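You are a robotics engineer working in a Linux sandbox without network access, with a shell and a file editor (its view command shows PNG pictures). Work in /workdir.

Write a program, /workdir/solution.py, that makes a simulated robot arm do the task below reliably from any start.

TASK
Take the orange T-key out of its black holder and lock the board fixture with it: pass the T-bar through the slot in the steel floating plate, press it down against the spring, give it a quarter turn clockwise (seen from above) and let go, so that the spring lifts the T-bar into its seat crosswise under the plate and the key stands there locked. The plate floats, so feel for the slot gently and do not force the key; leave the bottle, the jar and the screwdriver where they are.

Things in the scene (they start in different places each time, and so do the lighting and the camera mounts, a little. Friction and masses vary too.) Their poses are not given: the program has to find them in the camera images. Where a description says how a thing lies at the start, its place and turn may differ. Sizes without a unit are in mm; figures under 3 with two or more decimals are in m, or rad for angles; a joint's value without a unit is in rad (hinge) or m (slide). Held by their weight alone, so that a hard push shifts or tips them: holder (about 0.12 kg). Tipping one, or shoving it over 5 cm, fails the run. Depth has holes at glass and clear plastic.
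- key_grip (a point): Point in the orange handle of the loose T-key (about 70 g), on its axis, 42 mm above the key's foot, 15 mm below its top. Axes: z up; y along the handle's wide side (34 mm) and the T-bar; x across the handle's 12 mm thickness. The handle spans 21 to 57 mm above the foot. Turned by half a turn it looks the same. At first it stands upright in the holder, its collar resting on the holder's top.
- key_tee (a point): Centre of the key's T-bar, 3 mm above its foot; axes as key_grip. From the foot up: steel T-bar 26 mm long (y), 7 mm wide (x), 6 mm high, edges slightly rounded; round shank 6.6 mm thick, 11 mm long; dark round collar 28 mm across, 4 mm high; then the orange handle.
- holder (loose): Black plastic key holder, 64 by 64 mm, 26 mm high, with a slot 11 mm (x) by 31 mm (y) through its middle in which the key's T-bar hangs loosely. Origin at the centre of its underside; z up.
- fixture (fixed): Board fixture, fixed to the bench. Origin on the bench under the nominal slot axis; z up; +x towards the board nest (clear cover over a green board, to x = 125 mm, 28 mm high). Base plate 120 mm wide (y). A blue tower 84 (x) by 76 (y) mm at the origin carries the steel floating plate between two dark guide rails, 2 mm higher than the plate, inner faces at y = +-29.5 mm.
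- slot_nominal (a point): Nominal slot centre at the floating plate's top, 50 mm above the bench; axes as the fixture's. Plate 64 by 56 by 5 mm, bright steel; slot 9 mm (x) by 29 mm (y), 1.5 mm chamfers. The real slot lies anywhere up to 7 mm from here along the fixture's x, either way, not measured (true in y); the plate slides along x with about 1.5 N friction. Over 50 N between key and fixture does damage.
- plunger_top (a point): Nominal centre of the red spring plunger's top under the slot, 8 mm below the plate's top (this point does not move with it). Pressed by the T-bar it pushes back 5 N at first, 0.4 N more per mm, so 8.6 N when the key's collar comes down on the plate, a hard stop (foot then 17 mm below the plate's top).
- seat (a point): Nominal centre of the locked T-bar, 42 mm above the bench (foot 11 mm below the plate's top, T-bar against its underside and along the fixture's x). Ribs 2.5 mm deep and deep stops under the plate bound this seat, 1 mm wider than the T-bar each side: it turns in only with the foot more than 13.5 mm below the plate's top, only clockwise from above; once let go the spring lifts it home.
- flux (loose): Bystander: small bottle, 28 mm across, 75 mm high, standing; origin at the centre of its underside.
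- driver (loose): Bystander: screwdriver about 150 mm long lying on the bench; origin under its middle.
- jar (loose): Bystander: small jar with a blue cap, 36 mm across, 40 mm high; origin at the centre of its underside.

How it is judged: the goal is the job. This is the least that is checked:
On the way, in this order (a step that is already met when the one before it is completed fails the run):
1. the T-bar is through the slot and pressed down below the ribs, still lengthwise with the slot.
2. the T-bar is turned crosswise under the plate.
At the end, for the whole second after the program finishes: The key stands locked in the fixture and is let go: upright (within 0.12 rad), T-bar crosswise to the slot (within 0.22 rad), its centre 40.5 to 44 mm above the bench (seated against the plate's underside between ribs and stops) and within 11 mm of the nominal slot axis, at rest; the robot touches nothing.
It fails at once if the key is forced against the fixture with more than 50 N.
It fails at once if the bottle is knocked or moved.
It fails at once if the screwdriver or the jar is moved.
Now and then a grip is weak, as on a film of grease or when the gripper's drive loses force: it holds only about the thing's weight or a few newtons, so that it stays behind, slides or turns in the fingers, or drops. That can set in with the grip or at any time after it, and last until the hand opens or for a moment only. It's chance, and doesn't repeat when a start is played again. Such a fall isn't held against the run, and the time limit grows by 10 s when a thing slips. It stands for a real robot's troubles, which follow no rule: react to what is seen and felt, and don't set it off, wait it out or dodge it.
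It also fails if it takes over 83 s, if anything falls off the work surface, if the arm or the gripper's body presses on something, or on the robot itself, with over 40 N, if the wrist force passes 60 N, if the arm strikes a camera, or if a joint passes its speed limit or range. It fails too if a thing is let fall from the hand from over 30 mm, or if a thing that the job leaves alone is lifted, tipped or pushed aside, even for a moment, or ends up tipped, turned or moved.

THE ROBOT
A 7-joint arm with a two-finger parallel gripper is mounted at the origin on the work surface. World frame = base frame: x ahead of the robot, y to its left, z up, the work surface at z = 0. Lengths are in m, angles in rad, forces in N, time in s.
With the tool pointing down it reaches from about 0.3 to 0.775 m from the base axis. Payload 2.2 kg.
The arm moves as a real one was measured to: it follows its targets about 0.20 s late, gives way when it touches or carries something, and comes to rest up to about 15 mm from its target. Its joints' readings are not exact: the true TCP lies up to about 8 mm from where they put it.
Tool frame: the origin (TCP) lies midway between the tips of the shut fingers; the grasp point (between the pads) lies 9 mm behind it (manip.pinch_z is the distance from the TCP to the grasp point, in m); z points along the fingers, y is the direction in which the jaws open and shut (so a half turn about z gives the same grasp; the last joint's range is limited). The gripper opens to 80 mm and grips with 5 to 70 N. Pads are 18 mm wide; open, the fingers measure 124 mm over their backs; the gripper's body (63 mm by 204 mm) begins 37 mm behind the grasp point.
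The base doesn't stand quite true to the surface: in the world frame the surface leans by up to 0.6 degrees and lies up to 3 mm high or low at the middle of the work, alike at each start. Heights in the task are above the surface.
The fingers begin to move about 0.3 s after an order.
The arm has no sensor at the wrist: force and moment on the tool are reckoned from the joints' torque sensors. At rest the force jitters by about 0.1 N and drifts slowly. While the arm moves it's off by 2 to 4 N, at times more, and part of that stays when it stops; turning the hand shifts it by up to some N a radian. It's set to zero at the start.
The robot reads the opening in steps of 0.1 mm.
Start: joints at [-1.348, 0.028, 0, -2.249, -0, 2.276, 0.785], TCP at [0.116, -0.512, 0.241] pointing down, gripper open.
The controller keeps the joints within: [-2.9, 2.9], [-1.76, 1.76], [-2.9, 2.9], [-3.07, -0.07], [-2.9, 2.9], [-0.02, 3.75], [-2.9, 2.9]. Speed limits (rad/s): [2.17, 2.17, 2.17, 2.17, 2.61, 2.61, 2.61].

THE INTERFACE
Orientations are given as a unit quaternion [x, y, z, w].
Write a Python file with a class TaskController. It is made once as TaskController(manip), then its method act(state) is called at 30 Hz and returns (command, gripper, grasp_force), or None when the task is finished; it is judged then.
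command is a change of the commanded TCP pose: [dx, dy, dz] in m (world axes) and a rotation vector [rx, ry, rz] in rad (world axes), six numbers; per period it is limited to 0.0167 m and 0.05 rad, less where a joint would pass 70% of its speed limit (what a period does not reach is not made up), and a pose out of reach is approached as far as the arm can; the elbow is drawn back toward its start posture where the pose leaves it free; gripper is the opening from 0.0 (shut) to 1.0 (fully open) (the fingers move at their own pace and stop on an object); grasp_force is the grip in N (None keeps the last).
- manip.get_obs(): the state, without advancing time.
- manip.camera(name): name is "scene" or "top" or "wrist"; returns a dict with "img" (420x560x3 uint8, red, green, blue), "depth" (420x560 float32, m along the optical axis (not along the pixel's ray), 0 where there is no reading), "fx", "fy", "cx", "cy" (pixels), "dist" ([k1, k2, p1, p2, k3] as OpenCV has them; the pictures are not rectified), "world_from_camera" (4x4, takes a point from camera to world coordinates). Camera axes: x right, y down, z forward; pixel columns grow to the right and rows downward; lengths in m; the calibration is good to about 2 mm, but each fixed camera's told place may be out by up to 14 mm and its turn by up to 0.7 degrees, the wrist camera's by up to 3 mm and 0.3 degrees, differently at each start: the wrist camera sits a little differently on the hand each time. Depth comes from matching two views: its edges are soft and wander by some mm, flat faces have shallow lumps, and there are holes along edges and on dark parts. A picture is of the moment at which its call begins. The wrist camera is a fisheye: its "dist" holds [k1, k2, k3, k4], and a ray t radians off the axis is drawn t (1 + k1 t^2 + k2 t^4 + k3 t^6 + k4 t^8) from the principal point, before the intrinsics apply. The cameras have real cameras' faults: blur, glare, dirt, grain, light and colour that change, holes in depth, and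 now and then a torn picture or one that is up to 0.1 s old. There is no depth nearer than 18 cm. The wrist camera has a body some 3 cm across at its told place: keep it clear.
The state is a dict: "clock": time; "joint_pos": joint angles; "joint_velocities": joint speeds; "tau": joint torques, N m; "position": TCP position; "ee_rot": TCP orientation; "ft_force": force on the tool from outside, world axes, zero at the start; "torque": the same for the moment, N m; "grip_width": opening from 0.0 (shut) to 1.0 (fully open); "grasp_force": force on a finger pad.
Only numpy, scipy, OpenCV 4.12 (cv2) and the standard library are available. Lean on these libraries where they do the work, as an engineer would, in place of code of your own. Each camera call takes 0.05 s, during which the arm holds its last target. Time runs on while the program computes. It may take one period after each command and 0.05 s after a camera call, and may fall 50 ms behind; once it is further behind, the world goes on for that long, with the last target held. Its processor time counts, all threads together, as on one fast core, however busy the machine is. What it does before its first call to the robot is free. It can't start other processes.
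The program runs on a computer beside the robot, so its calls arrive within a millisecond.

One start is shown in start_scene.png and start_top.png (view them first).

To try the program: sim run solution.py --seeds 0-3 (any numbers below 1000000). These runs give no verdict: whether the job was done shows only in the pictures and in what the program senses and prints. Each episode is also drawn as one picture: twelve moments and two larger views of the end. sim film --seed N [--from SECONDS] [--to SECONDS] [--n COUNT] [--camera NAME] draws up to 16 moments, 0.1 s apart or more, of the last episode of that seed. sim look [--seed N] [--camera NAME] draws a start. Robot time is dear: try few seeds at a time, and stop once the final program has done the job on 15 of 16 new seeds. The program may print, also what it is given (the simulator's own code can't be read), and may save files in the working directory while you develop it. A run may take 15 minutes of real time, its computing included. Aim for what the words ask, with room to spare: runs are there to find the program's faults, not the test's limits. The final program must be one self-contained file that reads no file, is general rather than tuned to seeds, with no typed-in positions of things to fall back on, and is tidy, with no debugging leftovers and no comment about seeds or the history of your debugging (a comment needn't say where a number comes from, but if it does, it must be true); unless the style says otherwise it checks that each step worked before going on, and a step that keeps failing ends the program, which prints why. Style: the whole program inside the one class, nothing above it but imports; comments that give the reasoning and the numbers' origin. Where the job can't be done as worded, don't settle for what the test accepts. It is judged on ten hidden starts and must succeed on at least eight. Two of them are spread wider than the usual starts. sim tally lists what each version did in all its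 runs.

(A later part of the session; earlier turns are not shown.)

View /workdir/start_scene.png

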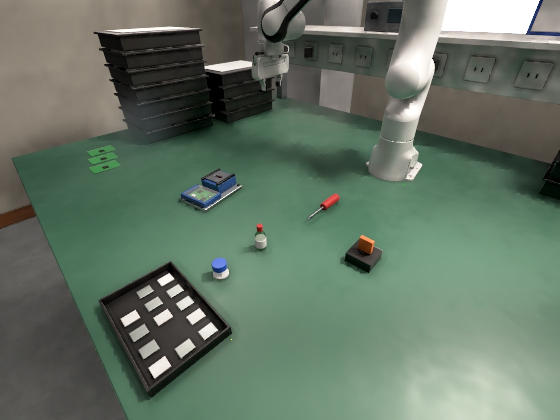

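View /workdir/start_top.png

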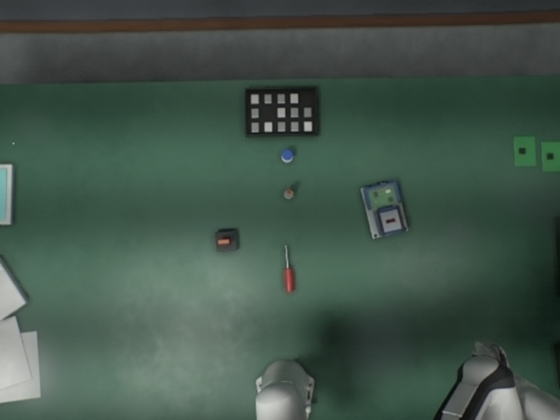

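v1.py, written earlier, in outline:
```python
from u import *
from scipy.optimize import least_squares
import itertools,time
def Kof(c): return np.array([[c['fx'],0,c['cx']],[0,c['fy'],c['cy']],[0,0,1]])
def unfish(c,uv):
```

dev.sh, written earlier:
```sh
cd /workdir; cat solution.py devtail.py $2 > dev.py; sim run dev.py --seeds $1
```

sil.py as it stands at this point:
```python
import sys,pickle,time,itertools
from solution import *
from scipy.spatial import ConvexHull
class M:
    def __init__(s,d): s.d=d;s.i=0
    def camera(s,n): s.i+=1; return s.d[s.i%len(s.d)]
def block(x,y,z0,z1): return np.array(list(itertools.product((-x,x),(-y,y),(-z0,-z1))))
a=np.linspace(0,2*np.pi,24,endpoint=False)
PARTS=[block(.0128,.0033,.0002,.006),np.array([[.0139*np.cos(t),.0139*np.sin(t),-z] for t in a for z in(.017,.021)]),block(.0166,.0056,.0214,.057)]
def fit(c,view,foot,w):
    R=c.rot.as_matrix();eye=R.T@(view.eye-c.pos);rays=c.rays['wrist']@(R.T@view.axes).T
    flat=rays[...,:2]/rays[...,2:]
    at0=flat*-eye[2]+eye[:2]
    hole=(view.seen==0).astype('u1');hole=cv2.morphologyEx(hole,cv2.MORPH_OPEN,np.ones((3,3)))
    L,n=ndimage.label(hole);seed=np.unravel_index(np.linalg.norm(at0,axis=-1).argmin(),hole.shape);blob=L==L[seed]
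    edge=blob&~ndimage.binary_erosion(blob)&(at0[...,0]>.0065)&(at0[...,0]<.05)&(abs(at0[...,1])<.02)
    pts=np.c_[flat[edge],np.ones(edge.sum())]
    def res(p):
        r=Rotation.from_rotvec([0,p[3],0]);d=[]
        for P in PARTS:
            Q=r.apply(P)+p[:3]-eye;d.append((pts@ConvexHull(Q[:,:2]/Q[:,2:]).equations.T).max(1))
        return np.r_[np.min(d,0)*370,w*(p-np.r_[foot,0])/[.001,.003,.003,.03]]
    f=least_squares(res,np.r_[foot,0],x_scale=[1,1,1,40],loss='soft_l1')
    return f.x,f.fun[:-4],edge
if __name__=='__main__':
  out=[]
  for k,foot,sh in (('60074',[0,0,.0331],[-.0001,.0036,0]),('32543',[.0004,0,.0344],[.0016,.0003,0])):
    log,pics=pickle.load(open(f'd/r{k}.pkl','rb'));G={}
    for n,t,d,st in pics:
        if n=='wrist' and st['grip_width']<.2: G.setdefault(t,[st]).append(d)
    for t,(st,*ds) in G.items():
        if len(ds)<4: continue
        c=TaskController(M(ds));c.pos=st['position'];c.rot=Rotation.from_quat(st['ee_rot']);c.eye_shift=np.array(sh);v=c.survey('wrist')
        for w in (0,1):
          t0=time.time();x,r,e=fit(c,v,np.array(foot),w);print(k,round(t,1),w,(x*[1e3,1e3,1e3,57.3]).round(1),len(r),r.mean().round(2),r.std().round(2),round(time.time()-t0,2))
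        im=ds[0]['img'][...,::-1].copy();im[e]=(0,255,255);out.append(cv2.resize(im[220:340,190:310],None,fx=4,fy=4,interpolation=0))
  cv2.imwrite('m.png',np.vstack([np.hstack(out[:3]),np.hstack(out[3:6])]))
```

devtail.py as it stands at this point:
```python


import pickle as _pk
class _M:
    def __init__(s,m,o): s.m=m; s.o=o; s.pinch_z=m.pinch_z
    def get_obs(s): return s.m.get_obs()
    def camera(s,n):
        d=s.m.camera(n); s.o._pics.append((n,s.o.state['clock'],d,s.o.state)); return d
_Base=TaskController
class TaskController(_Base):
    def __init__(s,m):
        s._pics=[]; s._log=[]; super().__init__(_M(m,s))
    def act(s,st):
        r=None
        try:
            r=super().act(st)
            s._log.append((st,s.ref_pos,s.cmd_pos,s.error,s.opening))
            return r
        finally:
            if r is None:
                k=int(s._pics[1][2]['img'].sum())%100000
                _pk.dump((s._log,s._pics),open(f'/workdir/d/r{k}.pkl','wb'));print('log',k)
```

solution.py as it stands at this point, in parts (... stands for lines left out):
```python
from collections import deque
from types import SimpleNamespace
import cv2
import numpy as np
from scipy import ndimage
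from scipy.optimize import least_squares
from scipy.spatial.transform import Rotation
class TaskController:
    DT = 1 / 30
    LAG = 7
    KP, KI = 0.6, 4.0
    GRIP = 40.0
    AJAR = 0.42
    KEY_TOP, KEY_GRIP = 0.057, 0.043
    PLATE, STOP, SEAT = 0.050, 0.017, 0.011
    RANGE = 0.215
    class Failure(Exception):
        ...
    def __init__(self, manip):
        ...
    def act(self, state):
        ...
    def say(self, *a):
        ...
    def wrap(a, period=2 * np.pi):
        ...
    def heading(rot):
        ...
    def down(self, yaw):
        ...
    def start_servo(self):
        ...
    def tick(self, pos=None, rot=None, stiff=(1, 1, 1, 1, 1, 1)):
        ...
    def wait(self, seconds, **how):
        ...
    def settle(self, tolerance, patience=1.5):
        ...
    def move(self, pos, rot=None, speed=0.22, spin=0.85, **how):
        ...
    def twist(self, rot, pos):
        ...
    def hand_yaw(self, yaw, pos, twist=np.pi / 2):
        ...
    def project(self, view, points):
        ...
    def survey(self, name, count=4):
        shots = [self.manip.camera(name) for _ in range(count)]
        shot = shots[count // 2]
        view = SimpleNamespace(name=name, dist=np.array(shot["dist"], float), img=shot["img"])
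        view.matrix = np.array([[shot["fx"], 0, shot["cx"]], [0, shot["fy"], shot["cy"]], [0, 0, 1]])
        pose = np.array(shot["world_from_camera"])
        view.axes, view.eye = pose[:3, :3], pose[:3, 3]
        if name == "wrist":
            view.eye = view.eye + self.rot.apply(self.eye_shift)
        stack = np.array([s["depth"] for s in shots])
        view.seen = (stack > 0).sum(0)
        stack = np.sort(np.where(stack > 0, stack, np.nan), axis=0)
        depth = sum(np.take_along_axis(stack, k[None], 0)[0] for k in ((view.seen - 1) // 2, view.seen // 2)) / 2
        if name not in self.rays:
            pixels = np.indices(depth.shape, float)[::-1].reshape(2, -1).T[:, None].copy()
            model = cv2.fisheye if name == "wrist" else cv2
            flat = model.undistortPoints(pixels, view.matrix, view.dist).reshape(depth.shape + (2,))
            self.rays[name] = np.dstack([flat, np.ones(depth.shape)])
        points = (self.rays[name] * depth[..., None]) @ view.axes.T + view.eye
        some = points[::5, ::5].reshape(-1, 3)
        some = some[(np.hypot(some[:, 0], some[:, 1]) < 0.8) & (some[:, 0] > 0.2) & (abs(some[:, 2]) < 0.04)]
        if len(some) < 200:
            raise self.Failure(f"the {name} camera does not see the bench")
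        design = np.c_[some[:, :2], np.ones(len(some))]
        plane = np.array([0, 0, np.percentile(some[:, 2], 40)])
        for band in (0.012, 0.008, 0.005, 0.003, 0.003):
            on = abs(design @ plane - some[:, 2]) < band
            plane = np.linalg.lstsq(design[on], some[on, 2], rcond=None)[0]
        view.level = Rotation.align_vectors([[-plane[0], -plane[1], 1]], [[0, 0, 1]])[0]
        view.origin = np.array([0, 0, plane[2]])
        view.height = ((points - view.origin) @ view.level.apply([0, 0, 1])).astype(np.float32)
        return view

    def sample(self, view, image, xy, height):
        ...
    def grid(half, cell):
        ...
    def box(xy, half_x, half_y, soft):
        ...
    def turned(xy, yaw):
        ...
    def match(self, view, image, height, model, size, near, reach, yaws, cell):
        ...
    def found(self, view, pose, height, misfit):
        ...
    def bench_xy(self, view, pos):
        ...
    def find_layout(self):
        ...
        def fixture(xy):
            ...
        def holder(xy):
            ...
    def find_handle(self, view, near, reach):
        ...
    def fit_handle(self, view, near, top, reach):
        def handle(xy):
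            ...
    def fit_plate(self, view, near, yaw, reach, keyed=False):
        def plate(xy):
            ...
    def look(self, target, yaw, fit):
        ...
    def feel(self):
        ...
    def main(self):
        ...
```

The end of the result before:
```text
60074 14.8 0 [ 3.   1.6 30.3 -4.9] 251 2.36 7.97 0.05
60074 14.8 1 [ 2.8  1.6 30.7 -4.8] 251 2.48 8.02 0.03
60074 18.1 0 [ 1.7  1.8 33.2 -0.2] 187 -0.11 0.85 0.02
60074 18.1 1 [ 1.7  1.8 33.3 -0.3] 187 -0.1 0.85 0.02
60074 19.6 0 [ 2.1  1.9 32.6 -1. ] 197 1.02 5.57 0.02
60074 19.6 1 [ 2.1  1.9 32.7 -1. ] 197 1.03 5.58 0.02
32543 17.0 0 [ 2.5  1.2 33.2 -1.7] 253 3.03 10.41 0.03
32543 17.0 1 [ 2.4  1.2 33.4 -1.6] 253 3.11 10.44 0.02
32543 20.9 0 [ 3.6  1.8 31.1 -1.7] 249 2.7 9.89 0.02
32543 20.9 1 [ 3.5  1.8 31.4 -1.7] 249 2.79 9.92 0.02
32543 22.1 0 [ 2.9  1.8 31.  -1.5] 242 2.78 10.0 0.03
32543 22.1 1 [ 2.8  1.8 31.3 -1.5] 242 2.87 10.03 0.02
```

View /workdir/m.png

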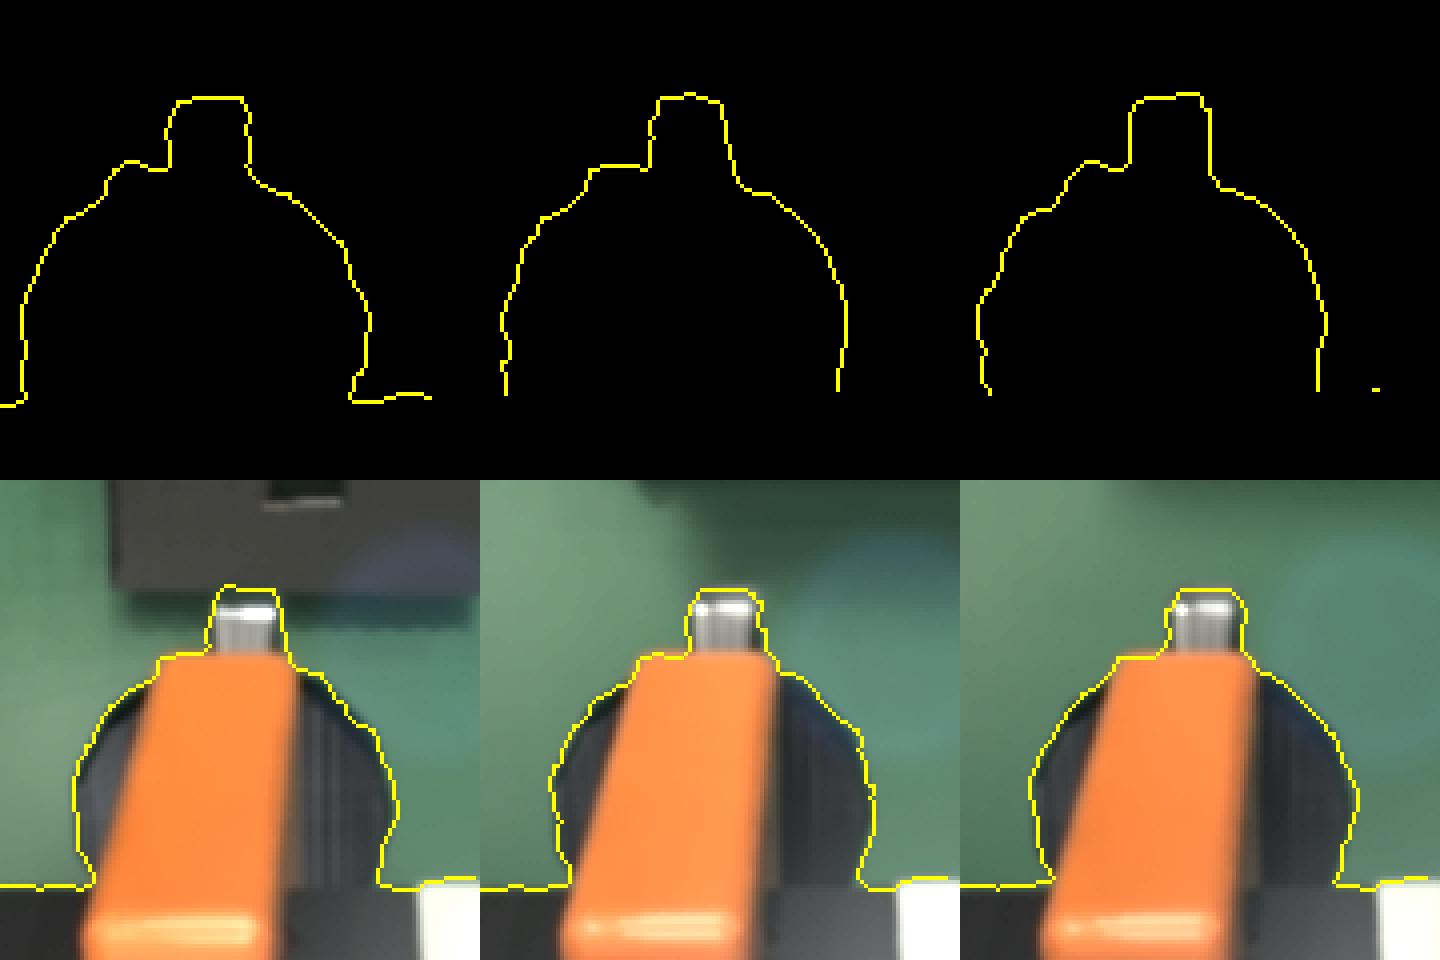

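```bash
cd /workdir; python3 - <<'E'
s=open('sil.py').read()
s=s.replace("at0[...,0]>.0065","at0[...,0]>.003")
s=s.replace("        return np.r_[np.min(d,0)*370,w*(p-np.r_[foot,0])/[.001,.003,.003,.03]]","        d.append((p[4]-eye[0])/eye[2]+pts[:,0])\n        return np.r_[np.min(d,0)*370,w*(p[:4]-np.r_[foot,0])/[.002,.003,.004,.03]]")
s=s.replace("np.r_[foot,0],x_scale=[1,1,1,40]","np.r_[foot,0,.009],x_scale=[1,1,1,40,1]").replace("57.3]","57.3,1e3]")
open('sil.py','w').write(s)
E
python3 sil.py
```

```text
60074 14.8 0 [ 2.6  1.3 34.7 -0.3  8. ] 251 -0.06 1.08 0.02
60074 14.8 1 [ 2.6  1.3 34.7 -0.3  8. ] 251 -0.06 1.08 0.02
60074 18.1 0 [ 1.7  1.8 33.2 -0.2  6. ] 248 -0.09 0.99 0.03
60074 18.1 1 [ 1.7  1.8 33.2 -0.2  6. ] 248 -0.09 0.99 0.02
60074 19.6 0 [ 2.3  1.9 32.9  0.   6.2] 249 -0.03 0.9 0.02
60074 19.6 1 [ 2.2  1.9 33.   0.   6.2] 249 -0.03 0.9 0.02
32543 17.0 0 [-1.8  0.5 43.6 -0.5  8.4] 253 -0.01 1.12 0.02
32543 17.0 1 [-1.8  0.5 43.6 -0.4  8.4] 253 -0.02 1.12 0.02
32543 20.9 0 [-0.6  1.1 41.3 -0.3  8. ] 249 0.04 1.14 0.03
32543 20.9 1 [-0.5  1.1 41.3 -0.3  8. ] 249 0.04 1.14 0.03
32543 22.1 0 [-1.4  1.1 41.3 -0.3  7.3] 242 0.08 1.06 0.02
32543 22.1 1 [-1.3  1.1 41.2 -0.3  7.3] 242 0.07 1.06 0.03
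```

```bash
cd /workdir; cat > fing.py <<'E'
import glob
from v1 import *
from scipy import ndimage
out=[]
R=Rot.from_quat([7.81330038e-01, -6.24117564e-01, -6.22497671e-04, -4.99653146e-04]).as_matrix()
for f in sorted(glob.glob('d/top_*')):
    ds=pickle.load(open(f,'rb'))['wrist'];c=ds[0];T=c['world_from_camera']
    hole=(np.array([d['depth'] for d in ds])>0).sum(0)==0
    X,Y=np.meshgrid(np.arange(.02,-.015,-.0002),np.arange(-.065,.065,.0002),indexing='ij')
    eye=np.array([.07176,.01172,-.09185])
    P=(np.dstack([X,Y,0*X])-eye)@R.T+T[:3,3]
    uv=proj(c,P).astype('f4');im=cv2.remap(hole.astype('u1')*120,uv,None,1)[...,None]+cv2.remap(c['img'],uv,None,1)//2
    for y in(125,525): cv2.line(im,(y,0),(y,200),(0,0,255))
    cv2.line(im,(0,55),(700,55),(0,0,255));out.append(im)
cv2.imwrite('m.png',np.vstack([np.hstack(out[i:i+2]) for i in range(0,12,2)]))
E
python3 fing.py
```

View /workdir/m.png

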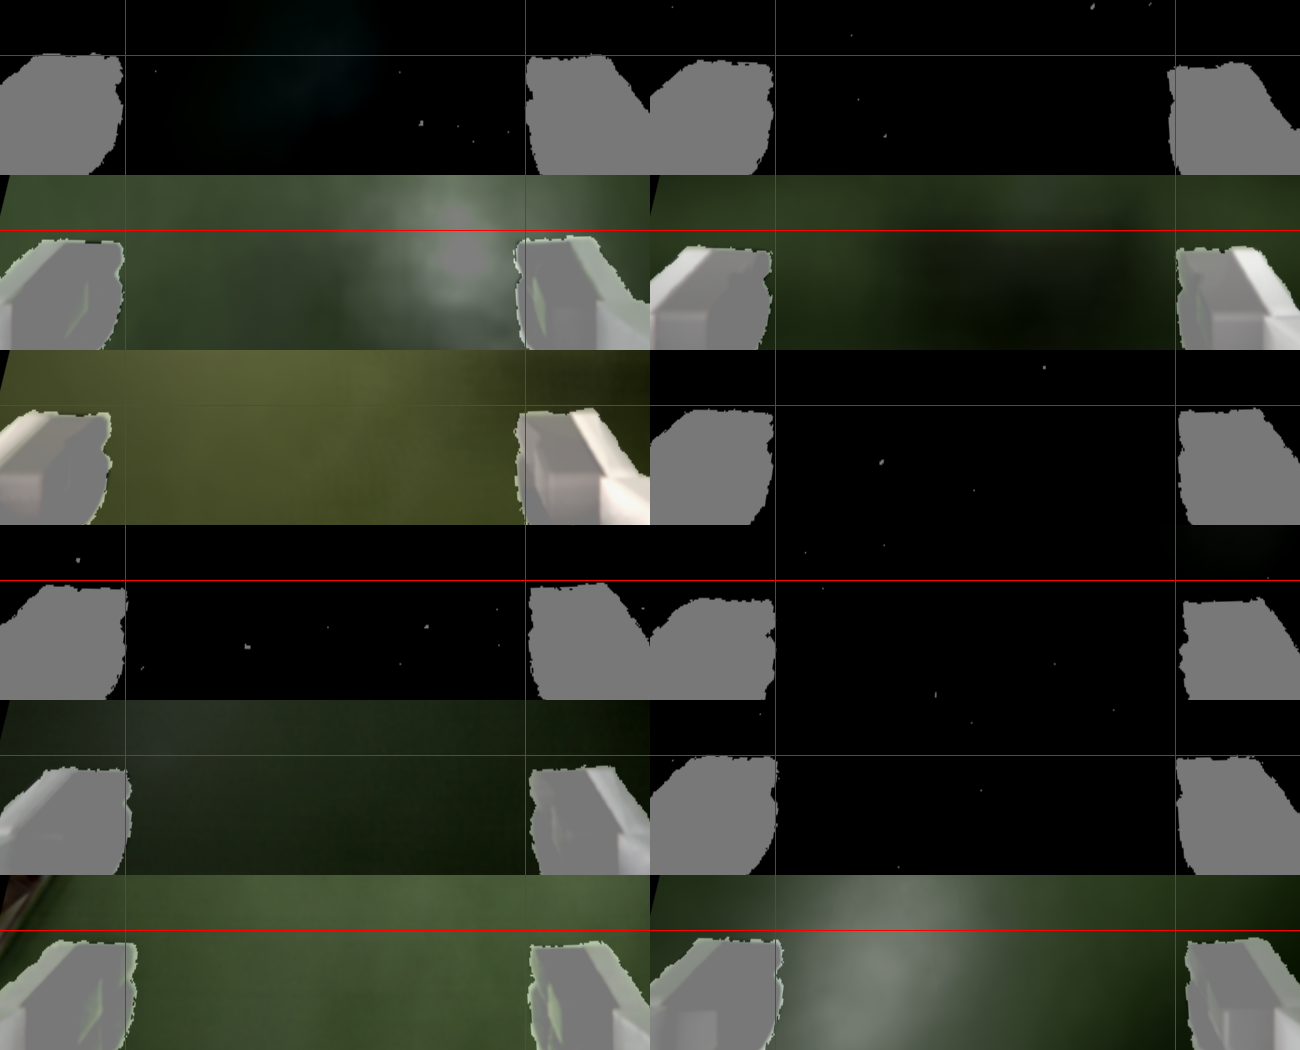

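```bash
cd /workdir; cp solution.py v0.py; cat > solution.py <<'E'
from collections import deque
from itertools import product
from types import SimpleNamespace

import cv2
import numpy as np
from scipy import ndimage
from scipy.optimize import least_squares
from scipy.spatial import ConvexHull
from scipy.spatial.transform import Rotation


class TaskController:
    DT = 1 / 30
    LAG = 8
    KP, KI = 0.5, 3.8
    GRIP = 30.0
    AJAR = 0.45
    KEY_TOP, KEY_GRIP = 0.057, 0.042
    PLATE, STOP, SEAT = 0.050, 0.017, 0.011
    HOLDER_KEY = 0.066
    PUSHING = np.array([1, 1, 0, 1, 1, 1])

    class Failure(Exception):
        pass

    class Setback(Exception):
        pass

    def __init__(self, manip):
        self.manip = manip
        self.opening, self.force = 1.0, self.GRIP
        self.eye_shift = np.zeros(3)
        self.level = Rotation.identity()
        self.holding = False
        self.rays = {}
        self.script = self.main()

    def act(self, state):
        self.state = state
        self.pos = np.array(state["position"])
        self.rot = Rotation.from_quat(state["ee_rot"])
        self.gap = 0.080 * state["grip_width"]
        self.wrench = np.r_[state["ft_force"], state["torque"]]
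        try:
            return next(self.script), self.opening, self.force
        except StopIteration:
            return None
        except self.Failure as why:
            self.say("giving up:", why)
            return None

    def say(self, *a):
        print("%.1f" % self.state["clock"], *[np.round(x, 4) if isinstance(x, (float, np.floating, np.ndarray)) else x for x in a])

    # ------------------------------------------------------------ motion
    @staticmethod
    def wrap(a, period=2 * np.pi):
        return (a + period / 2) % period - period / 2

    @staticmethod
    def heading(rot):
        x = rot.apply([0, 1, 0])
        return np.arctan2(x[0], -x[1])

    def down(self, yaw):
        return self.level * Rotation.from_euler("xz", [np.pi, yaw])

    @property
    def up(self):
        return self.level.apply([0, 0, 1])

    def start_servo(self):
        self.cmd_pos, self.cmd_rot = self.ref_pos, self.ref_rot = self.pos, self.rot
        self.bias = self.error = np.zeros(6)
        self.stay()

    def stay(self):
        self.ref_pos = self.pos
        self.bias = np.r_[self.cmd_pos - self.pos, self.bias[3:]]
        self.trail = deque([(self.ref_pos, self.ref_rot)] * self.LAG, self.LAG)

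    def tick(self, pos=None, rot=None, stiff=1):
        if self.holding and self.gap < 0.007:
            raise self.Setback("the key is gone from the fingers")
        if pos is not None:
            self.ref_pos = np.array(pos)
        if rot is not None:
            self.ref_rot = rot
        due_pos, due_rot = self.trail[0]
        self.trail.append((self.ref_pos, self.ref_rot))
        self.error = np.r_[due_pos - self.pos, (due_rot * self.rot.inv()).as_rotvec()]
        cap = np.repeat([0.002, 0.01], 3)
        step = np.clip(self.error, -cap, cap)
        self.bias = np.clip(self.bias + self.KI * self.DT * step * stiff, -12 * cap, 12 * cap)
        push = self.bias + self.KP * np.clip(self.error, -2 * cap, 2 * cap)
        move = self.ref_pos + push[:3] - self.cmd_pos
        turn = (Rotation.from_rotvec(push[3:]) * self.ref_rot * self.cmd_rot.inv()).as_rotvec()
        move *= min(1, 0.016 / (np.linalg.norm(move) + 1e-12))
        turn *= min(1, 0.049 / (np.linalg.norm(turn) + 1e-12))
        self.cmd_pos = self.cmd_pos + move
        self.cmd_rot = Rotation.from_rotvec(turn) * self.cmd_rot
        return np.r_[move, turn]

    def wait(self, seconds, stiff=1):
        for _ in range(round(seconds / self.DT)):
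            yield self.tick(stiff=stiff)

    def settle(self, tolerance, patience):
        yield from self.wait(self.LAG * self.DT)
        calm = 0
        for _ in range(round(patience / self.DT)):
            yield self.tick()
            near = np.linalg.norm(self.error[:3]) < tolerance and np.linalg.norm(self.error[3:]) < 10 * tolerance
            calm = calm + 1 if near else 0
            if calm >= 4:
                return

    def ramp(self, seconds):
        s = np.linspace(0, 1, round(seconds / self.DT) + 1)[1:]
        return s * s * (3 - 2 * s)

    def move(self, pos, rot=None, speed=0.3):
        rot = self.ref_rot if rot is None else rot
        start, start_rot = self.ref_pos, self.ref_rot
        a, b = (np.array([np.hypot(p[0], p[1]), np.arctan2(p[1], p[0]), p[2]]) for p in (start, pos))
        twist = self.twist(rot, pos) - self.twist(start_rot, start)
        yaw = twist + b[1] - a[1]
        tilt = (Rotation.from_euler("z", -yaw) * rot * start_rot.inv()).as_rotvec()
        length = np.linalg.norm((b - a) * [1, (a[0] + b[0]) / 2, 1])
        angle = max(np.hypot(yaw, np.linalg.norm(tilt)), abs(twist), abs(b[1] - a[1]))
        for s in self.ramp(max(length / speed, 3.2 * np.sqrt(length), angle / 0.85, 0.3)):
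            r, phi, z = a + s * (b - a)
            yield self.tick([r * np.cos(phi), r * np.sin(phi), z],
                            Rotation.from_euler("z", s * yaw) * Rotation.from_rotvec(s * tilt) * start_rot)

    def twist(self, rot, pos):
        return self.wrap(self.heading(rot) - np.arctan2(pos[1], pos[0]) - np.pi / 4) + np.pi / 4

    def hand_yaw(self, yaw, pos, twist=np.pi / 2):
        best = np.arctan2(pos[1], pos[0]) + twist
        return best + self.wrap(yaw - best, np.pi)

    # ------------------------------------------------------------ vision
    def project(self, view, points):
        local = (points.reshape(-1, 3) - view.eye) @ view.axes
        model = cv2.fisheye if view.name == "wrist" else cv2
        pixels = model.projectPoints(local[:, None], np.zeros(3), np.zeros(3), view.matrix, view.dist)[0]
        return pixels.reshape(points.shape[:-1] + (2,)).astype(np.float32)

    def survey(self, name, count=4):
        hand = self.manip.get_obs()
        shots = [self.manip.camera(name) for _ in range(count)]
        shot = shots[count // 2]
        view = SimpleNamespace(name=name, dist=np.array(shot["dist"], float), img=shot["img"])
        view.matrix = np.array([[shot["fx"], 0, shot["cx"]], [0, shot["fy"], shot["cy"]], [0, 0, 1]])
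        pose = np.array(shot["world_from_camera"])
        view.axes, view.eye = pose[:3, :3], pose[:3, 3]
        if name == "wrist":
            view.eye = view.eye + self.rot.apply(self.eye_shift)
        stack = np.array([s["depth"] for s in shots])
        view.seen = (stack > 0).sum(0)
        stack = np.sort(np.where(stack > 0, stack, np.nan), axis=0)
        depth = sum(np.take_along_axis(stack, k[None], 0)[0] for k in ((view.seen - 1) // 2, view.seen // 2)) / 2
        if name not in self.rays:
            pixels = np.indices(depth.shape, float)[::-1].reshape(2, -1).T[:, None].copy()
            model = cv2.fisheye if name == "wrist" else cv2
            flat = model.undistortPoints(pixels, view.matrix, view.dist).reshape(depth.shape + (2,))
            self.rays[name] = np.dstack([flat, np.ones(depth.shape)])
        points = (self.rays[name] * depth[..., None]) @ view.axes.T + view.eye
        some = points[::5, ::5].reshape(-1, 3)
        some = some[(np.hypot(some[:, 0], some[:, 1]) < 0.8) & (some[:, 0] > 0) & (abs(some[:, 2]) < 0.04)]
        if len(some) < 200:
            raise self.Failure(f"the {name} camera does not see the bench")
        design = np.c_[some[:, :2], np.ones(len(some))]
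        plane = np.array([0, 0, np.percentile(some[:, 2], 40)])
        for band in (0.012, 0.008, 0.005, 0.003, 0.003):
            on = abs(design @ plane - some[:, 2]) < band
            plane = np.linalg.lstsq(design[on], some[on, 2], rcond=None)[0]
        view.level = Rotation.align_vectors([[-plane[0], -plane[1], 1]], [[0, 0, 1]])[0]
        view.origin = np.array([0, 0, plane[2]])
        view.points = (points - view.origin) @ view.level.as_matrix()
        view.height = view.points[..., 2].astype(np.float32)
        return view

    def calibrate_eye(self):
        view = self.survey("wrist")
        eye = self.rot.inv().apply(view.eye - self.pos)
        x, y = np.arange(-0.003, 0.016, 0.0002), np.arange(-0.055, 0.055, 0.0002)
        plane = np.stack(np.meshgrid(x, y, 0, indexing="ij"), -1)[:, :, 0] @ self.rot.as_matrix().T + self.pos
        finger = cv2.remap(np.float32(view.seen == 0), self.project(view, plane), None, cv2.INTER_LINEAR)
        sides = [side * (0.048 - 0.0002 * np.median(finger[x < 0.002][:, abs(side * y - 0.041) < 0.007].sum(1)))
                 for side in (-1, 1)]
        front = x[0] + 0.0002 * np.median(finger[:, abs(abs(y - np.mean(sides)) - 0.047) < 0.004].sum(0))
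        self.say("fingers", np.array(sides), front)
        seen = np.array([front, np.mean(sides), 0]) - eye
        shift = [0.007, 0, 0] - seen * (self.gap + 0.001) / (sides[1] - sides[0]) - eye
        if np.linalg.norm(shift) < 0.006:
            self.eye_shift = shift
        self.eye_in_hand = eye + self.eye_shift
        rays = self.rays["wrist"] @ (self.rot.inv().as_matrix() @ view.axes).T
        self.slopes = rays[..., :2] / rays[..., 2:]
        self.say("eye", shift)

    def sample(self, view, image, xy, height):
        points = np.concatenate([xy, np.full(xy.shape[:-1] + (1,), height)], -1)
        pixels = self.project(view, points @ view.level.as_matrix().T + view.origin)
        return cv2.remap(image, pixels, None, cv2.INTER_LINEAR, borderValue=np.nan)

    @staticmethod
    def grid(half, cell):
        n = round(half / cell)
        return np.moveaxis(np.mgrid[-n:n + 1, -n:n + 1], 0, -1) * cell

    @staticmethod
    def box(xy, half_x, half_y, soft=1e-9):
        return np.clip(0.5 + np.minimum(half_x - abs(xy[..., 0]), half_y - abs(xy[..., 1])) / soft, 0, 1)

    @staticmethod
    def turned(xy, yaw):
        c, s = np.cos(yaw), np.sin(yaw)
        return xy @ np.array([[c, s], [-s, c]])

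    def match(self, view, image, height, model, size, near, reach, yaws, cell):
        xy = self.grid(reach + size, cell) + near
        relief = self.sample(view, image, xy, height)
        known = np.isfinite(relief)
        filled = relief[tuple(ndimage.distance_transform_edt(~known, return_distances=False, return_indices=True))]
        filled = np.nan_to_num(filled)
        patch = self.grid(size, cell)
        best = (np.inf,)
        for yaw in yaws:
            shape, weight = model(self.turned(patch, -yaw))
            cost = cv2.matchTemplate(filled, shape.astype(np.float32), cv2.TM_SQDIFF, mask=weight.astype(np.float32))
            i, j = np.unravel_index(cost.argmin(), cost.shape)
            best = min(best, (cost[i, j] / weight.sum(), *xy[i + len(patch) // 2, j + len(patch) // 2], yaw))
        pose, misfit = np.array(best[1:]), np.inf
        used = known & model(self.turned(xy - pose[:2], -pose[2]))[1]
        if used.sum() > 0.4 * weight.sum():
            xy, relief = xy[used], relief[used]
            fit = least_squares(lambda p: model(self.turned(xy - p[:2], -p[2]))[0] - relief, pose,
                                x_scale=[1, 1, 40], loss="soft_l1", f_scale=0.3, max_nfev=15)
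            pose, misfit = fit.x, np.sqrt(np.mean(fit.fun ** 2))
        return SimpleNamespace(xy=pose[:2], yaw=pose[2], height=height, misfit=misfit, view=view,
                               pos=self.to_world(view, [*pose[:2], height]))

    @staticmethod
    def to_world(view, point):
        return view.level.apply(point) + view.origin

    @staticmethod
    def to_bench(view, pos):
        return view.level.inv().apply(pos - view.origin)

    def face_height(self, thing, half_x, half_y):
        face = self.turned(self.grid(1, 0.1) * [half_x, half_y], thing.yaw) + thing.xy
        face = self.sample(thing.view, thing.view.height, face, thing.height)
        face = face[abs(face - thing.height) < 0.004]
        if face.size:
            thing.height = np.median(face)
            thing.pos = self.to_world(thing.view, [*thing.xy, thing.height])

    def find_layout(self):
        view = self.survey("top")
        below = self.to_bench(view, view.eye)[:2]
        relief = np.clip(np.nan_to_num(view.height, nan=0.025), 0, 0.08) / 0.05

        def fixture(xy):
            tower, nest = self.box(xy, 0.042, 0.038, 0.008), self.box(xy - [0.084, 0], 0.040, 0.050, 0.008)
            return tower + 0.5 * nest * (1 - tower), self.box(xy - [0.035, 0], 0.095, 0.065) > 0.5

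        def holder(xy):
            return (0.52 * self.box(xy, 0.032, 0.032, 0.008) + 0.7 * self.box(xy, 0.006, 0.017, 0.008),
                    np.linalg.norm(xy, axis=-1) < 0.055)

        return (self.match(view, relief, self.PLATE, fixture, 0.145, below, 0.45, np.radians(range(0, 360, 15)), 0.006),
                self.match(view, relief, 0.045, holder, 0.056, below, 0.45, np.radians(range(0, 180, 15)), 0.005))

    def fit_handle(self, view, near):
        def handle(xy):
            return self.box(xy, 0.006, 0.017, 0.002), self.box(xy, 0.012, 0.023) > 0.5
        near = self.to_bench(view, near)
        heights = view.height[np.linalg.norm(view.points[..., :2] - near[:2], axis=-1) < 0.045]
        top = np.sort(np.r_[heights, np.zeros(500)])[-500]
        relief = np.clip(1 - (abs(view.height - top) - 0.006) / 0.020, 0, 1)
        key = self.match(view, relief, top, handle, 0.026, near[:2], 0.04, np.radians(range(0, 180, 10)), 0.001)
        self.face_height(key, 0.003, 0.012)
        return key if key.misfit < 0.2 and key.height > 0.05 else None

    def fit_plate(self, view, near, keyed=False):
        def plate(xy):
            slot, rails = self.box(xy, 0.005, 0.015, 0.002), 1 - self.box(xy, 1, 0.0295, 0.002)
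            shape = self.box(xy, 0.032, 1, 0.002) * (1 - rails) - slot + 1.4 * rails
            return shape, (self.box(xy, 0.0345, 0.035) > 0.5) & ~(keyed & (np.linalg.norm(xy, axis=-1) < 0.026))
        near = self.to_bench(view, near)[:2]
        top = self.sample(view, view.height, self.grid(0.025, 0.002) + near, self.PLATE)
        top = top[abs(top - self.PLATE) < 0.004]
        if top.size < 50:
            return None
        top = np.median(top)
        relief = np.clip((view.height - top) / 0.005 + 1, 0, 1.4)
        slot = self.match(view, relief, top, plate, 0.05, near, 0.035, self.slot.yaw + np.radians(range(-10, 11, 5)), 0.001)
        self.face_height(slot, 0.028, 0.025)
        local = self.turned(view.points[..., :2] - slot.xy, -slot.yaw)
        tower = local[(self.box(local, 0.055, 0.025) > 0.5) & (abs(view.height - top) < 0.010), 0]
        slot.drift = -np.mean(np.percentile(tower, [0.5, 99.5]))
        return slot if slot.misfit < 0.3 else None

    def fit_held_key(self, view):
        def block(half_x, half_y, low, high):
            return np.array(list(product((-half_x, half_x), (-half_y, half_y), (-low, -high))))
        collar = np.array([[0.0139 * np.cos(a), 0.0139 * np.sin(a), -z]
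                           for a in np.radians(range(0, 360, 15)) for z in (0.017, 0.021)])
        parts = block(0.0128, 0.0033, 0.0002, 0.006), collar, block(0.0166, 0.0056, 0.0214, self.KEY_TOP)
        eye = self.eye_in_hand
        at_tips = eye[:2] - self.slopes * eye[2]
        holes = ndimage.label(ndimage.binary_opening(view.seen == 0, np.ones((3, 3))))[0]
        blob = holes == holes.flat[np.linalg.norm(at_tips, axis=-1).argmin()]
        edge = blob & ~ndimage.binary_erosion(blob) & (self.box(at_tips - [0.028, 0], 0.025, 0.020) > 0.5)
        outline = np.c_[self.slopes[edge], np.ones(edge.sum())]
        expected = np.r_[self.foot, self.lean]

        def misfit(p):
            outside = [outline[:, 0] - (0.007 - eye[0]) / -eye[2]]
            for part in parts:
                part = Rotation.from_rotvec([0, p[3], 0]).apply(part) + p[:3] - eye
                outside.append((outline @ ConvexHull(part[:, :2] / part[:, 2:]).equations.T).max(1))
            return np.min(outside, 0) * view.matrix[0, 0]

        def solve(start, spread):
            fit = least_squares(lambda p: np.r_[misfit(p), (p - expected) / spread], start,
                                x_scale=[1, 1, 1, 40], loss="soft_l1", max_nfev=30)
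            return fit.cost, fit.x

        if len(outline) < 100:
            return False
        loose = [0.01, 0.002, 0.01, 0.3]
        pose = min((solve(expected + [0, 0, slide, 0], loose) for slide in (-0.008, 0, 0.008, 0.016)), key=lambda f: f[0])[1]
        self.say("held", pose - expected, np.mean(abs(misfit(pose)) < 2.5), len(outline))
        if np.mean(abs(misfit(pose)) < 2.5) < 0.7:
            return False
        if abs(pose[2] - expected[2]) < 0.0025 and abs(pose[3] - expected[3]) < 0.04:
            pose = solve(expected, [0.01, 0.002, 2e-5, 2e-4])[1]
        else:
            self.say("the key has slipped in the fingers")
        self.foot, self.lean = pose[:3], pose[3]
        self.say("foot", pose)
        return True

    def look(self, target, yaw, stand_off, fit, tolerance):
        thing = None
        for _ in range(3):
            rot = self.down(yaw)
            yield from self.move(target - rot.apply(stand_off), rot)
            yield from self.settle(0.0015, 0.6)
            yield from self.wait(0.2, stiff=0)
            view = self.survey("wrist")
            thing = fit(view, target)
            self.level = view.level
            yield self.tick()
            if thing:
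                self.say("look", thing.pos, thing.yaw, thing.height, thing.misfit, getattr(thing, "drift", ""))
                off, target = np.linalg.norm(thing.pos - target), thing.pos
                if off < tolerance:
                    break
        return thing

    def look_at_key(self, near, yaw):
        stand_off = self.eye_in_hand + [-0.010, 0, 0.215]
        return (yield from self.look(near, yaw, stand_off, self.fit_handle, 0.015))

    # ------------------------------------------------------------ the job
    def depth(self):
        return (self.slot.pos - self.pos - self.rot.apply(self.foot)) @ self.up

    def load(self):
        load = self.wrench - self.unloaded
        return np.array([-load[4] / 0.25, load[3] / 0.25, load[2]])

    def give(self, *directions):
        force = np.array(directions) @ self.load()
        speed = np.clip(0.002 * (force - np.clip(force, -1.5, 1.5)), -0.006, 0.006)
        return speed @ np.array(directions) * self.DT

    def grasp(self, key, yaw):
        rot = self.down(yaw)
        goal = key.pos - self.up * (self.KEY_TOP - self.KEY_GRIP + self.manip.pinch_z)
        yield from self.move(goal + 0.045 * self.up, rot)
        yield from self.move(goal, rot, speed=0.04)
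        yield from self.settle(0.001, 1.0)
        self.unloaded = self.wrench
        self.opening = 0.0
        yield from self.wait(0.4, stiff=0)
        self.foot, self.lean = self.rot.inv().apply(key.pos - self.KEY_TOP * self.up - self.pos) * [1, 0, 1], 0.0
        yield from self.wait(0.45, stiff=0)
        self.say("grip", self.gap, self.state["grasp_force"], self.foot)
        if abs(self.gap - 0.012) > 0.002:
            raise self.Setback(f"the fingers shut to {1e3 * self.gap:.0f} mm, not on the 12 mm handle")
        self.holding = True

    def insert(self):
        yield from self.move(self.ref_pos + 0.035 * self.up, speed=0.05)
        yield from self.move(np.r_[self.ref_pos[:2], max(self.ref_pos[2], self.slot.pos[2] + 0.10)])
        for offset in ([0, 0], [0, 0], [0, 0.002], [0, -0.002], [0.002, 0], [-0.002, 0]):
            yaw = self.hand_yaw(self.slot.yaw + np.pi / 2, self.slot.pos)
            slot = yield from self.look(self.slot.pos, yaw, [0, 0, 0.11], self.fit_plate, 0.005)
            if not slot:
                raise self.Failure("the wrist camera cannot make out the plate")
            self.slot = slot
            self.fit_held_key(slot.view)
            square = self.down(self.hand_yaw(slot.yaw + np.pi / 2, slot.pos))
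            rot = square * Rotation.from_rotvec([0, -self.lean, 0])
            mouth = slot.pos + square.apply([*offset, 0]) - rot.apply(self.foot)
            yield from self.move(mouth + 0.032 * self.up, rot)
            ticks, told = 0, False
            while self.depth() < 0.006:
                yield self.tick(self.ref_pos - self.up * 0.012 * self.DT)
                ticks += 1
                if ticks < 30:
                    self.unloaded = self.wrench if ticks == 1 else 0.8 * self.unloaded + 0.2 * self.wrench
                elif self.load()[2] > 7 or ticks > 200:
                    break
                if self.depth() > -0.001 and not told:
                    told = True
                    self.say("mouth", square.inv().apply(self.error[:3]))
                    self.manip.camera("wrist")
            else:
                self.say("in", self.depth(), square.inv().apply(self.error[:3]), square.inv().apply(self.load()))
                return
            self.say("missed the slot", self.depth())
            yield from self.move(self.ref_pos + 0.03 * self.up)
        raise self.Failure("the T-bar does not find the slot")

    def press(self):
        across, along = self.level.apply(Rotation.from_euler("z", self.slot.yaw).as_matrix().T[:2])
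        self.stay()
        pull = np.clip(self.slot.drift, -0.004, 0.004) - self.slot.drift
        for tick in range(150):
            if self.load()[2] > 11.5 or self.depth() > self.STOP + 0.004:
                break
            step = self.give(along) + across * pull / 30 * (tick < 30) - self.up * 0.018 * self.DT
            yield self.tick(self.ref_pos + step, stiff=self.PUSHING)
        yield from self.wait(0.3, self.PUSHING)
        self.say("pressed", self.depth(), self.load())
        if not -0.003 < self.depth() - self.STOP < 0.004 or self.load()[2] < 9:
            raise self.Setback(f"no hard stop: {self.load()[2]:.0f} N at {1e3 * self.depth():.0f} mm")

    def turn(self, angle):
        along = self.level.apply([-np.sin(self.slot.yaw), np.cos(self.slot.yaw), 0])
        start = self.ref_rot
        for s in np.r_[self.ramp(1 + abs(angle) / 0.8), np.ones(15)]:
            rot = Rotation.from_rotvec(self.up * s * angle) * start
            axis = self.ref_pos + self.ref_rot.apply(self.foot) + self.give(along)
            yield self.tick(axis - rot.apply(self.foot), rot, self.PUSHING)
            if self.gap > 0.0135:
                raise self.Setback("the key turns in the fingers")
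        self.say("turned", self.depth(), self.load(), self.error)

    def ease(self):
        flat = self.level.apply(np.eye(3)[:2])
        for _ in range(120):
            if self.load()[2] < 3:
                break
            yield self.tick(self.ref_pos + self.give(*flat) + self.up * 0.018 * self.DT, stiff=self.PUSHING)
        for _ in range(10):
            yield self.tick(self.ref_pos + self.give(*flat), stiff=self.PUSHING)
        self.say("eased", self.depth(), self.load())

    def let_go(self):
        self.holding, self.opening = False, self.AJAR
        self.stay()
        yield from self.wait(0.6, stiff=0)
        yield from self.move(self.ref_pos + 0.05 * self.up)

    def main(self):
        self.start_servo()
        self.calibrate_eye()
        self.slot, holder = self.find_layout()
        self.say("layout", self.slot.pos, self.slot.yaw, self.slot.misfit, holder.pos, holder.yaw, holder.misfit)
        self.opening = self.AJAR
        near = np.r_[holder.pos[:2], self.HOLDER_KEY]
        key = yield from self.look_at_key(near, self.hand_yaw(holder.yaw + np.pi / 2, near))
        if not key:
            raise self.Failure("no key in the holder")
        self.slot.pos = np.r_[self.slot.pos[:2], self.PLATE] + key.pos - near
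        in_slot = False
        for _ in range(5):
            try:
                if in_slot:
                    done = self.wrap(self.slot.yaw - key.yaw - np.pi / 4, np.pi) + np.pi / 4
                    yaw = self.hand_yaw(self.slot.yaw + np.pi / 2, self.slot.pos) - done
                    yield from self.grasp(key, yaw)
                else:
                    done = 0
                    yield from self.grasp(key, self.hand_yaw(key.yaw + np.pi / 2, key.pos))
                    yield from self.insert()
                    in_slot = True
                yield from self.press()
                yield from self.turn(done - np.radians(91.5))
            except self.Setback as why:
                self.say("setback:", why)
            self.holding = False
            if in_slot:
                yield from self.ease()
            near = self.slot.pos + 0.046 * self.up if in_slot else key.pos
            yield from self.let_go()
            key = yield from self.look_at_key(near, self.heading(self.ref_rot))
            if not key:
                raise self.Failure("key lost")
            in_slot = np.linalg.norm((key.pos - self.slot.pos)[:2]) < 0.02 and key.height < self.PLATE + 0.053
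            if in_slot:
                self.slot = self.fit_plate(key.view, key.pos, keyed=True) or self.slot
                sunk = self.KEY_TOP - (key.pos - self.slot.pos) @ self.up
                skew = self.wrap(key.yaw - self.slot.yaw - np.pi / 2, np.pi)
                self.say("end", sunk, skew, self.turned(key.xy - self.slot.xy, -self.slot.yaw), self.slot.drift, self.slot.misfit)
                if abs(sunk - self.SEAT) < 0.001 and abs(skew) < 0.15:
                    self.say("LOCKED")
                    return
        raise self.Failure("too many tries")
E
sed -i 's/s._pics\[1\]\[2\]/s._pics[4][2]/' devtail.py
python3 - <<'E'
import pickle,glob,time,numpy as np
from solution import *
st=pickle.load(open('d/r60074.pkl','rb'))[0][0][0]
class M:
    def __init__(s,d): s.d=d;s.i=0
    def get_obs(s):pass
    def camera(s,n): s.i+=1; return s.d[n][s.i%4]
S=[]
for f in sorted(glob.glob('d/top_*')):
    c=TaskController(M(pickle.load(open(f,'rb'))));c.script=iter([0]);c.act(st);c.calibrate_eye();S.append(c.eye_shift)
print(np.mean(S,0),np.std(S,0))
E
```

```text
0.0 fingers [-0.041   0.0401] 0.0087
0.0 eye [-0.0018  0.0005  0.0001]
0.0 fingers [-0.0411  0.0391] 0.0072
0.0 eye [ 0.0006  0.0012 -0.001 ]
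0.0 fingers [-0.0412  0.0385] 0.0072
0.0 eye [ 0.0009  0.0016 -0.0016]
0.0 fingers [-0.0418  0.0406] 0.0055
0.0 eye [0.0005 0.0004 0.0015]
0.0 fingers [-0.044   0.0384] 0.0074
0.0 eye [-0.0015  0.0025  0.0016]
0.0 fingers [-0.041   0.0409] 0.0078
0.0 eye [-0.0015 -0.0001  0.001 ]
0.0 fingers [-0.0408  0.0411] 0.0077
0.0 eye [-0.0013 -0.0003  0.0009]
0.0 fingers [-0.0405  0.0417] 0.0049
0.0 eye [ 0.0011 -0.0008  0.0013]
0.0 fingers [-0.0392  0.0415] 0.0063
0.0 eye [ 0.001  -0.0011 -0.0004]
0.0 fingers [-0.0398  0.0405] 0.0087
0.0 eye [-0.0011 -0.0002 -0.0008]
0.0 fingers [-0.0383  0.0411] 0.0064
0.0 eye [ 0.0019 -0.0012 -0.0019]
0.0 fingers [-0.0392  0.0425] 0.0069
0.0 eye [-0.0005 -0.0018  0.0008]
[-1.39486415e-04  6.59241838e-05  1.21208003e-04] [0.0012219  0.00118818 0.00117129]
```

```bash
cd /workdir; time bash dev.sh 1-4
```

```text
seed 1: stopped at 5.12 s: the program stopped with an error, or used up its computing time (5.12 s, 0.15 s of it while the program computed)
  peaks (forces smoothed over 0.04 s; joint_speed as a share of its limit): {'wrist_N': 0.42, 'joint_speed': 0.33}
  printed:
    Traceback (most recent call last):
      File "/workdir/dev.py", line 535, in act
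        r=super().act(st)
      File "/workdir/dev.py", line 46, in act
        return next(self.script), self.opening, self.force
               ~~~~^^^^^^^^^^^^^
      File "/workdir/dev.py", line 482, in main
        key = yield from self.look_at_key(near, self.hand_yaw(holder.yaw + np.pi / 2, near))
              ^^^^^^^^^^^^^^^^^^^^^^^^^^^^^^^^^^^^^^^^^^^^^^^^^^^^^^^^^^^^^^^^^^^^^^^^^^^^^^
      File "/workdir/dev.py", line 370, in look_at_key
        return (yield from self.look(near, yaw, stand_off, self.fit_handle, 0.015))
                ^^^^^^^^^^^^^^^^^^^^^^^^^^^^^^^^^^^^^^^^^^^^^^^^^^^^^^^^^^^^^^^^^^
      File "/workdir/dev.py", line 358, in look
        thing = fit(view, target)
      File "/workdir/dev.py", line 286, in fit_handle
        key = self.match(view, relief, top, handle, 0.026, near[:2], 0.04, np.radians(range(0, 180, 10)), 0.001)
      File "/workdir/dev.py", line 234, in match
        cost = cv2.matchTemplate(filled, shape.astype(np.float32), cv2.TM_SQDIFF, mask=weight.astype(np.float32))
    cv2.error: OpenCV(4.12.0) /io/opencv/modules/imgproc/src/templmatch.cpp:1168: error: (-215:Assertion failed) (depth == CV_8U || depth == CV_32F) && type == _templ.type() && _img.dims() <= 2 in function 'matchTemplate'
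    
    0.0 fingers [-0.0424  0.0388] 0.0065
    0.0 eye [0.0003 0.0018 0.0003]
    0.0 layout [0.5487 0.2414 0.0499] 0.3354 0.152 [ 0.5116 -0.2347  0.041 ] -0.1256 0.1034
    log 76950
seed 2: stopped at 5.06 s: the program stopped with an error, or used up its computing time (5.06 s, 0.16 s of it while the program computed)
  peaks (forces smoothed over 0.04 s; joint_speed as a share of its limit): {'wrist_N': 0.89, 'joint_speed': 0.27}
  printed:
    Traceback (most recent call last):
      File "/workdir/dev.py", line 535, in act
        r=super().act(st)
      File "/workdir/dev.py", line 46, in act
        return next(self.script), self.opening, self.force
               ~~~~^^^^^^^^^^^^^
      File "/workdir/dev.py", line 482, in main
        key = yield from self.look_at_key(near, self.hand_yaw(holder.yaw + np.pi / 2, near))
              ^^^^^^^^^^^^^^^^^^^^^^^^^^^^^^^^^^^^^^^^^^^^^^^^^^^^^^^^^^^^^^^^^^^^^^^^^^^^^^
      File "/workdir/dev.py", line 370, in look_at_key
        return (yield from self.look(near, yaw, stand_off, self.fit_handle, 0.015))
                ^^^^^^^^^^^^^^^^^^^^^^^^^^^^^^^^^^^^^^^^^^^^^^^^^^^^^^^^^^^^^^^^^^
      File "/workdir/dev.py", line 358, in look
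        thing = fit(view, target)
      File "/workdir/dev.py", line 286, in fit_handle
        key = self.match(view, relief, top, handle, 0.026, near[:2], 0.04, np.radians(range(0, 180, 10)), 0.001)
      File "/workdir/dev.py", line 234, in match
        cost = cv2.matchTemplate(filled, shape.astype(np.float32), cv2.TM_SQDIFF, mask=weight.astype(np.float32))
    cv2.error: OpenCV(4.12.0) /io/opencv/modules/imgproc/src/templmatch.cpp:1168: error: (-215:Assertion failed) (depth == CV_8U || depth == CV_32F) && type == _templ.type() && _img.dims() <= 2 in function 'matchTemplate'
    
    0.0 fingers [-0.0394  0.0408] 0.0061
    0.0 eye [ 0.0015 -0.0006 -0.0009]
    0.0 layout [ 0.5817 -0.1831  0.0626] 5.9662 0.1407 [0.4671 0.3159 0.0578] 2.9706 0.1112
    log 92735
seed 3: stopped at 4.28 s: the program stopped with an error, or used up its computing time (4.28 s, 0.14 s of it while the program computed)
  peaks (forces smoothed over 0.04 s; joint_speed as a share of its limit): {'wrist_N': 0.3, 'joint_speed': 0.36}
  printed:
    Traceback (most recent call last):
      File "/workdir/dev.py", line 535, in act
        r=super().act(st)
      File "/workdir/dev.py", line 46, in act
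        return next(self.script), self.opening, self.force
               ~~~~^^^^^^^^^^^^^
      File "/workdir/dev.py", line 482, in main
        key = yield from self.look_at_key(near, self.hand_yaw(holder.yaw + np.pi / 2, near))
              ^^^^^^^^^^^^^^^^^^^^^^^^^^^^^^^^^^^^^^^^^^^^^^^^^^^^^^^^^^^^^^^^^^^^^^^^^^^^^^
      File "/workdir/dev.py", line 370, in look_at_key
        return (yield from self.look(near, yaw, stand_off, self.fit_handle, 0.015))
                ^^^^^^^^^^^^^^^^^^^^^^^^^^^^^^^^^^^^^^^^^^^^^^^^^^^^^^^^^^^^^^^^^^
      File "/workdir/dev.py", line 358, in look
        thing = fit(view, target)
      File "/workdir/dev.py", line 286, in fit_handle
        key = self.match(view, relief, top, handle, 0.026, near[:2], 0.04, np.radians(range(0, 180, 10)), 0.001)
      File "/workdir/dev.py", line 234, in match
        cost = cv2.matchTemplate(filled, shape.astype(np.float32), cv2.TM_SQDIFF, mask=weight.astype(np.float32))
    cv2.error: OpenCV(4.12.0) /io/opencv/modules/imgproc/src/templmatch.cpp:1168: error: (-215:Assertion failed) (depth == CV_8U || depth == CV_32F) && type == _templ.type() && _img.dims() <= 2 in function 'matchTemplate'
    
    0.0 fingers [-0.0401  0.0409] 0.0075
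    0.0 eye [-0.0005 -0.0004  0.    ]
    0.0 layout [0.5732 0.1201 0.0532] 0.028 0.1457 [ 0.4414 -0.3324  0.0533] 2.7037 0.0964
    log 16988
seed 4: stopped at 5.07 s: the program stopped with an error, or used up its computing time (5.07 s, 0.13 s of it while the program computed)
  peaks (forces smoothed over 0.04 s; joint_speed as a share of its limit): {'wrist_N': 0.9, 'joint_speed': 0.26}
  printed:
    Traceback (most recent call last):
      File "/workdir/dev.py", line 535, in act
        r=super().act(st)
      File "/workdir/dev.py", line 46, in act
        return next(self.script), self.opening, self.force
               ~~~~^^^^^^^^^^^^^
      File "/workdir/dev.py", line 482, in main
        key = yield from self.look_at_key(near, self.hand_yaw(holder.yaw + np.pi / 2, near))
              ^^^^^^^^^^^^^^^^^^^^^^^^^^^^^^^^^^^^^^^^^^^^^^^^^^^^^^^^^^^^^^^^^^^^^^^^^^^^^^
      File "/workdir/dev.py", line 370, in look_at_key
        return (yield from self.look(near, yaw, stand_off, self.fit_handle, 0.015))
                ^^^^^^^^^^^^^^^^^^^^^^^^^^^^^^^^^^^^^^^^^^^^^^^^^^^^^^^^^^^^^^^^^^
      File "/workdir/dev.py", line 358, in look
        thing = fit(view, target)
      File "/workdir/dev.py", line 286, in fit_handle
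        key = self.match(view, relief, top, handle, 0.026, near[:2], 0.04, np.radians(range(0, 180, 10)), 0.001)
      File "/workdir/dev.py", line 234, in match
        cost = cv2.matchTemplate(filled, shape.astype(np.float32), cv2.TM_SQDIFF, mask=weight.astype(np.float32))
    cv2.error: OpenCV(4.12.0) /io/opencv/modules/imgproc/src/templmatch.cpp:1168: error: (-215:Assertion failed) (depth == CV_8U || depth == CV_32F) && type == _templ.type() && _img.dims() <= 2 in function 'matchTemplate'
    
    0.0 fingers [-0.038   0.0396] 0.0105
    0.0 eye [-0.0009 -0.0003 -0.004 ]
    0.0 layout [ 0.4958 -0.096   0.0442] 5.953 0.1376 [0.5533 0.2961 0.0387] 2.8768 0.0994
    log 29668
seed 1 drawn, picture: /workdir/pics/film_21_1.png
seed 2 drawn, picture: /workdir/pics/film_21_2.png
seed 3 drawn, picture: /workdir/pics/film_21_3.png
seed 4 drawn, picture: /workdir/pics/film_21_4.png
4 run

real	0m10.792s
user	0m0.031s
sys	0m0.010s
```

```bash
cd /workdir; sed -i 's/filled = np.nan_to_num(filled)/filled = np.float32(np.nan_to_num(filled))/' solution.py; bash dev.sh 2
```

```text
seed 2: ran (52.59 s, 0.36 s of it while the program computed)
  peaks (forces smoothed over 0.04 s; joint_speed as a share of its limit): {'wrist_N': 17.15, 'joint_speed': 0.28}
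  printed:
    0.0 fingers [-0.0394  0.0408] 0.0061
    0.0 eye [ 0.0015 -0.0006 -0.0009]
    0.0 layout [ 0.5817 -0.1831  0.0626] 5.9662 0.1407 [0.4671 0.3159 0.0578] 2.9706 0.1112
    5.0 look [0.4615 0.3209 0.0722] 2.966 0.0662 0.0864 
    8.7 grip 0.0118 29.809 [-0.0009 -0.      0.0332]
    13.8 look [ 0.5827 -0.1926  0.0571] 5.9755 0.0501 0.0998 0.0023
    15.1 look [ 0.5822 -0.1929  0.0568] 5.9738 0.0501 0.0973 0.0024
    15.1 held [-0.0001 -0.0001 -0.0011 -0.0115] 0.9776 223
    15.1 foot [-0.0013 -0.0002  0.0332 -0.    ]
    18.7 mouth [ 0.0001  0.     -0.0002]
    19.4 missed the slot 0.0003
    22.1 look [ 0.5825 -0.1927  0.0569] 5.9775 0.0501 0.1045 0.0026
    22.1 held [ 0.0007  0.0003 -0.0023 -0.0174] 0.9778 225
    22.1 foot [-0.0014 -0.0001  0.0332 -0.    ]
    25.6 mouth [ 0.     -0.      0.0001]
    26.4 missed the slot 0.0004
    29.0 look [ 0.5827 -0.1929  0.0569] 5.9751 0.0502 0.1045 0.0029
    29.0 held [ 0.0002  0.0001 -0.001  -0.0149] 0.982 222
    29.0 foot [-0.0014 -0.0001  0.0332 -0.    ]
    32.5 mouth [ 0. -0.  0.]
    33.2 missed the slot 0.0004
    35.9 look [ 0.583  -0.1927  0.0568] 5.9763 0.0501 0.1083 0.0032
    35.9 held [ 0.0005  0.0001 -0.0012 -0.0064] 0.9774 221
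    35.9 foot [-0.0014 -0.0001  0.0332 -0.    ]
    39.4 mouth [ 0.     -0.      0.0001]
    40.1 in 0.0062 [-0.      0.0001  0.0003] [ 0.2522 -0.2258  0.9273]
    42.1 pressed 0.0174 [-3.2683  1.53   12.4898]
    45.6 turned 0.0176 [-2.4939 -1.4414 16.4332] [-0.0006  0.0001 -0.0192 -0.0004  0.0011  0.0052]
    47.5 eased 0.0112 [2.177  0.0579 0.635 ]
    51.2 look [ 0.5825 -0.1927  0.104 ] 1.2388 0.0963 0.1096 
    51.2 end 0.0109 -0.0235 [-0.0012 -0.0003] 0.0034 0.191
    51.2 LOCKED
    log 92735
seed 2 drawn, picture: /workdir/pics/film_22_2.png
1 run
```

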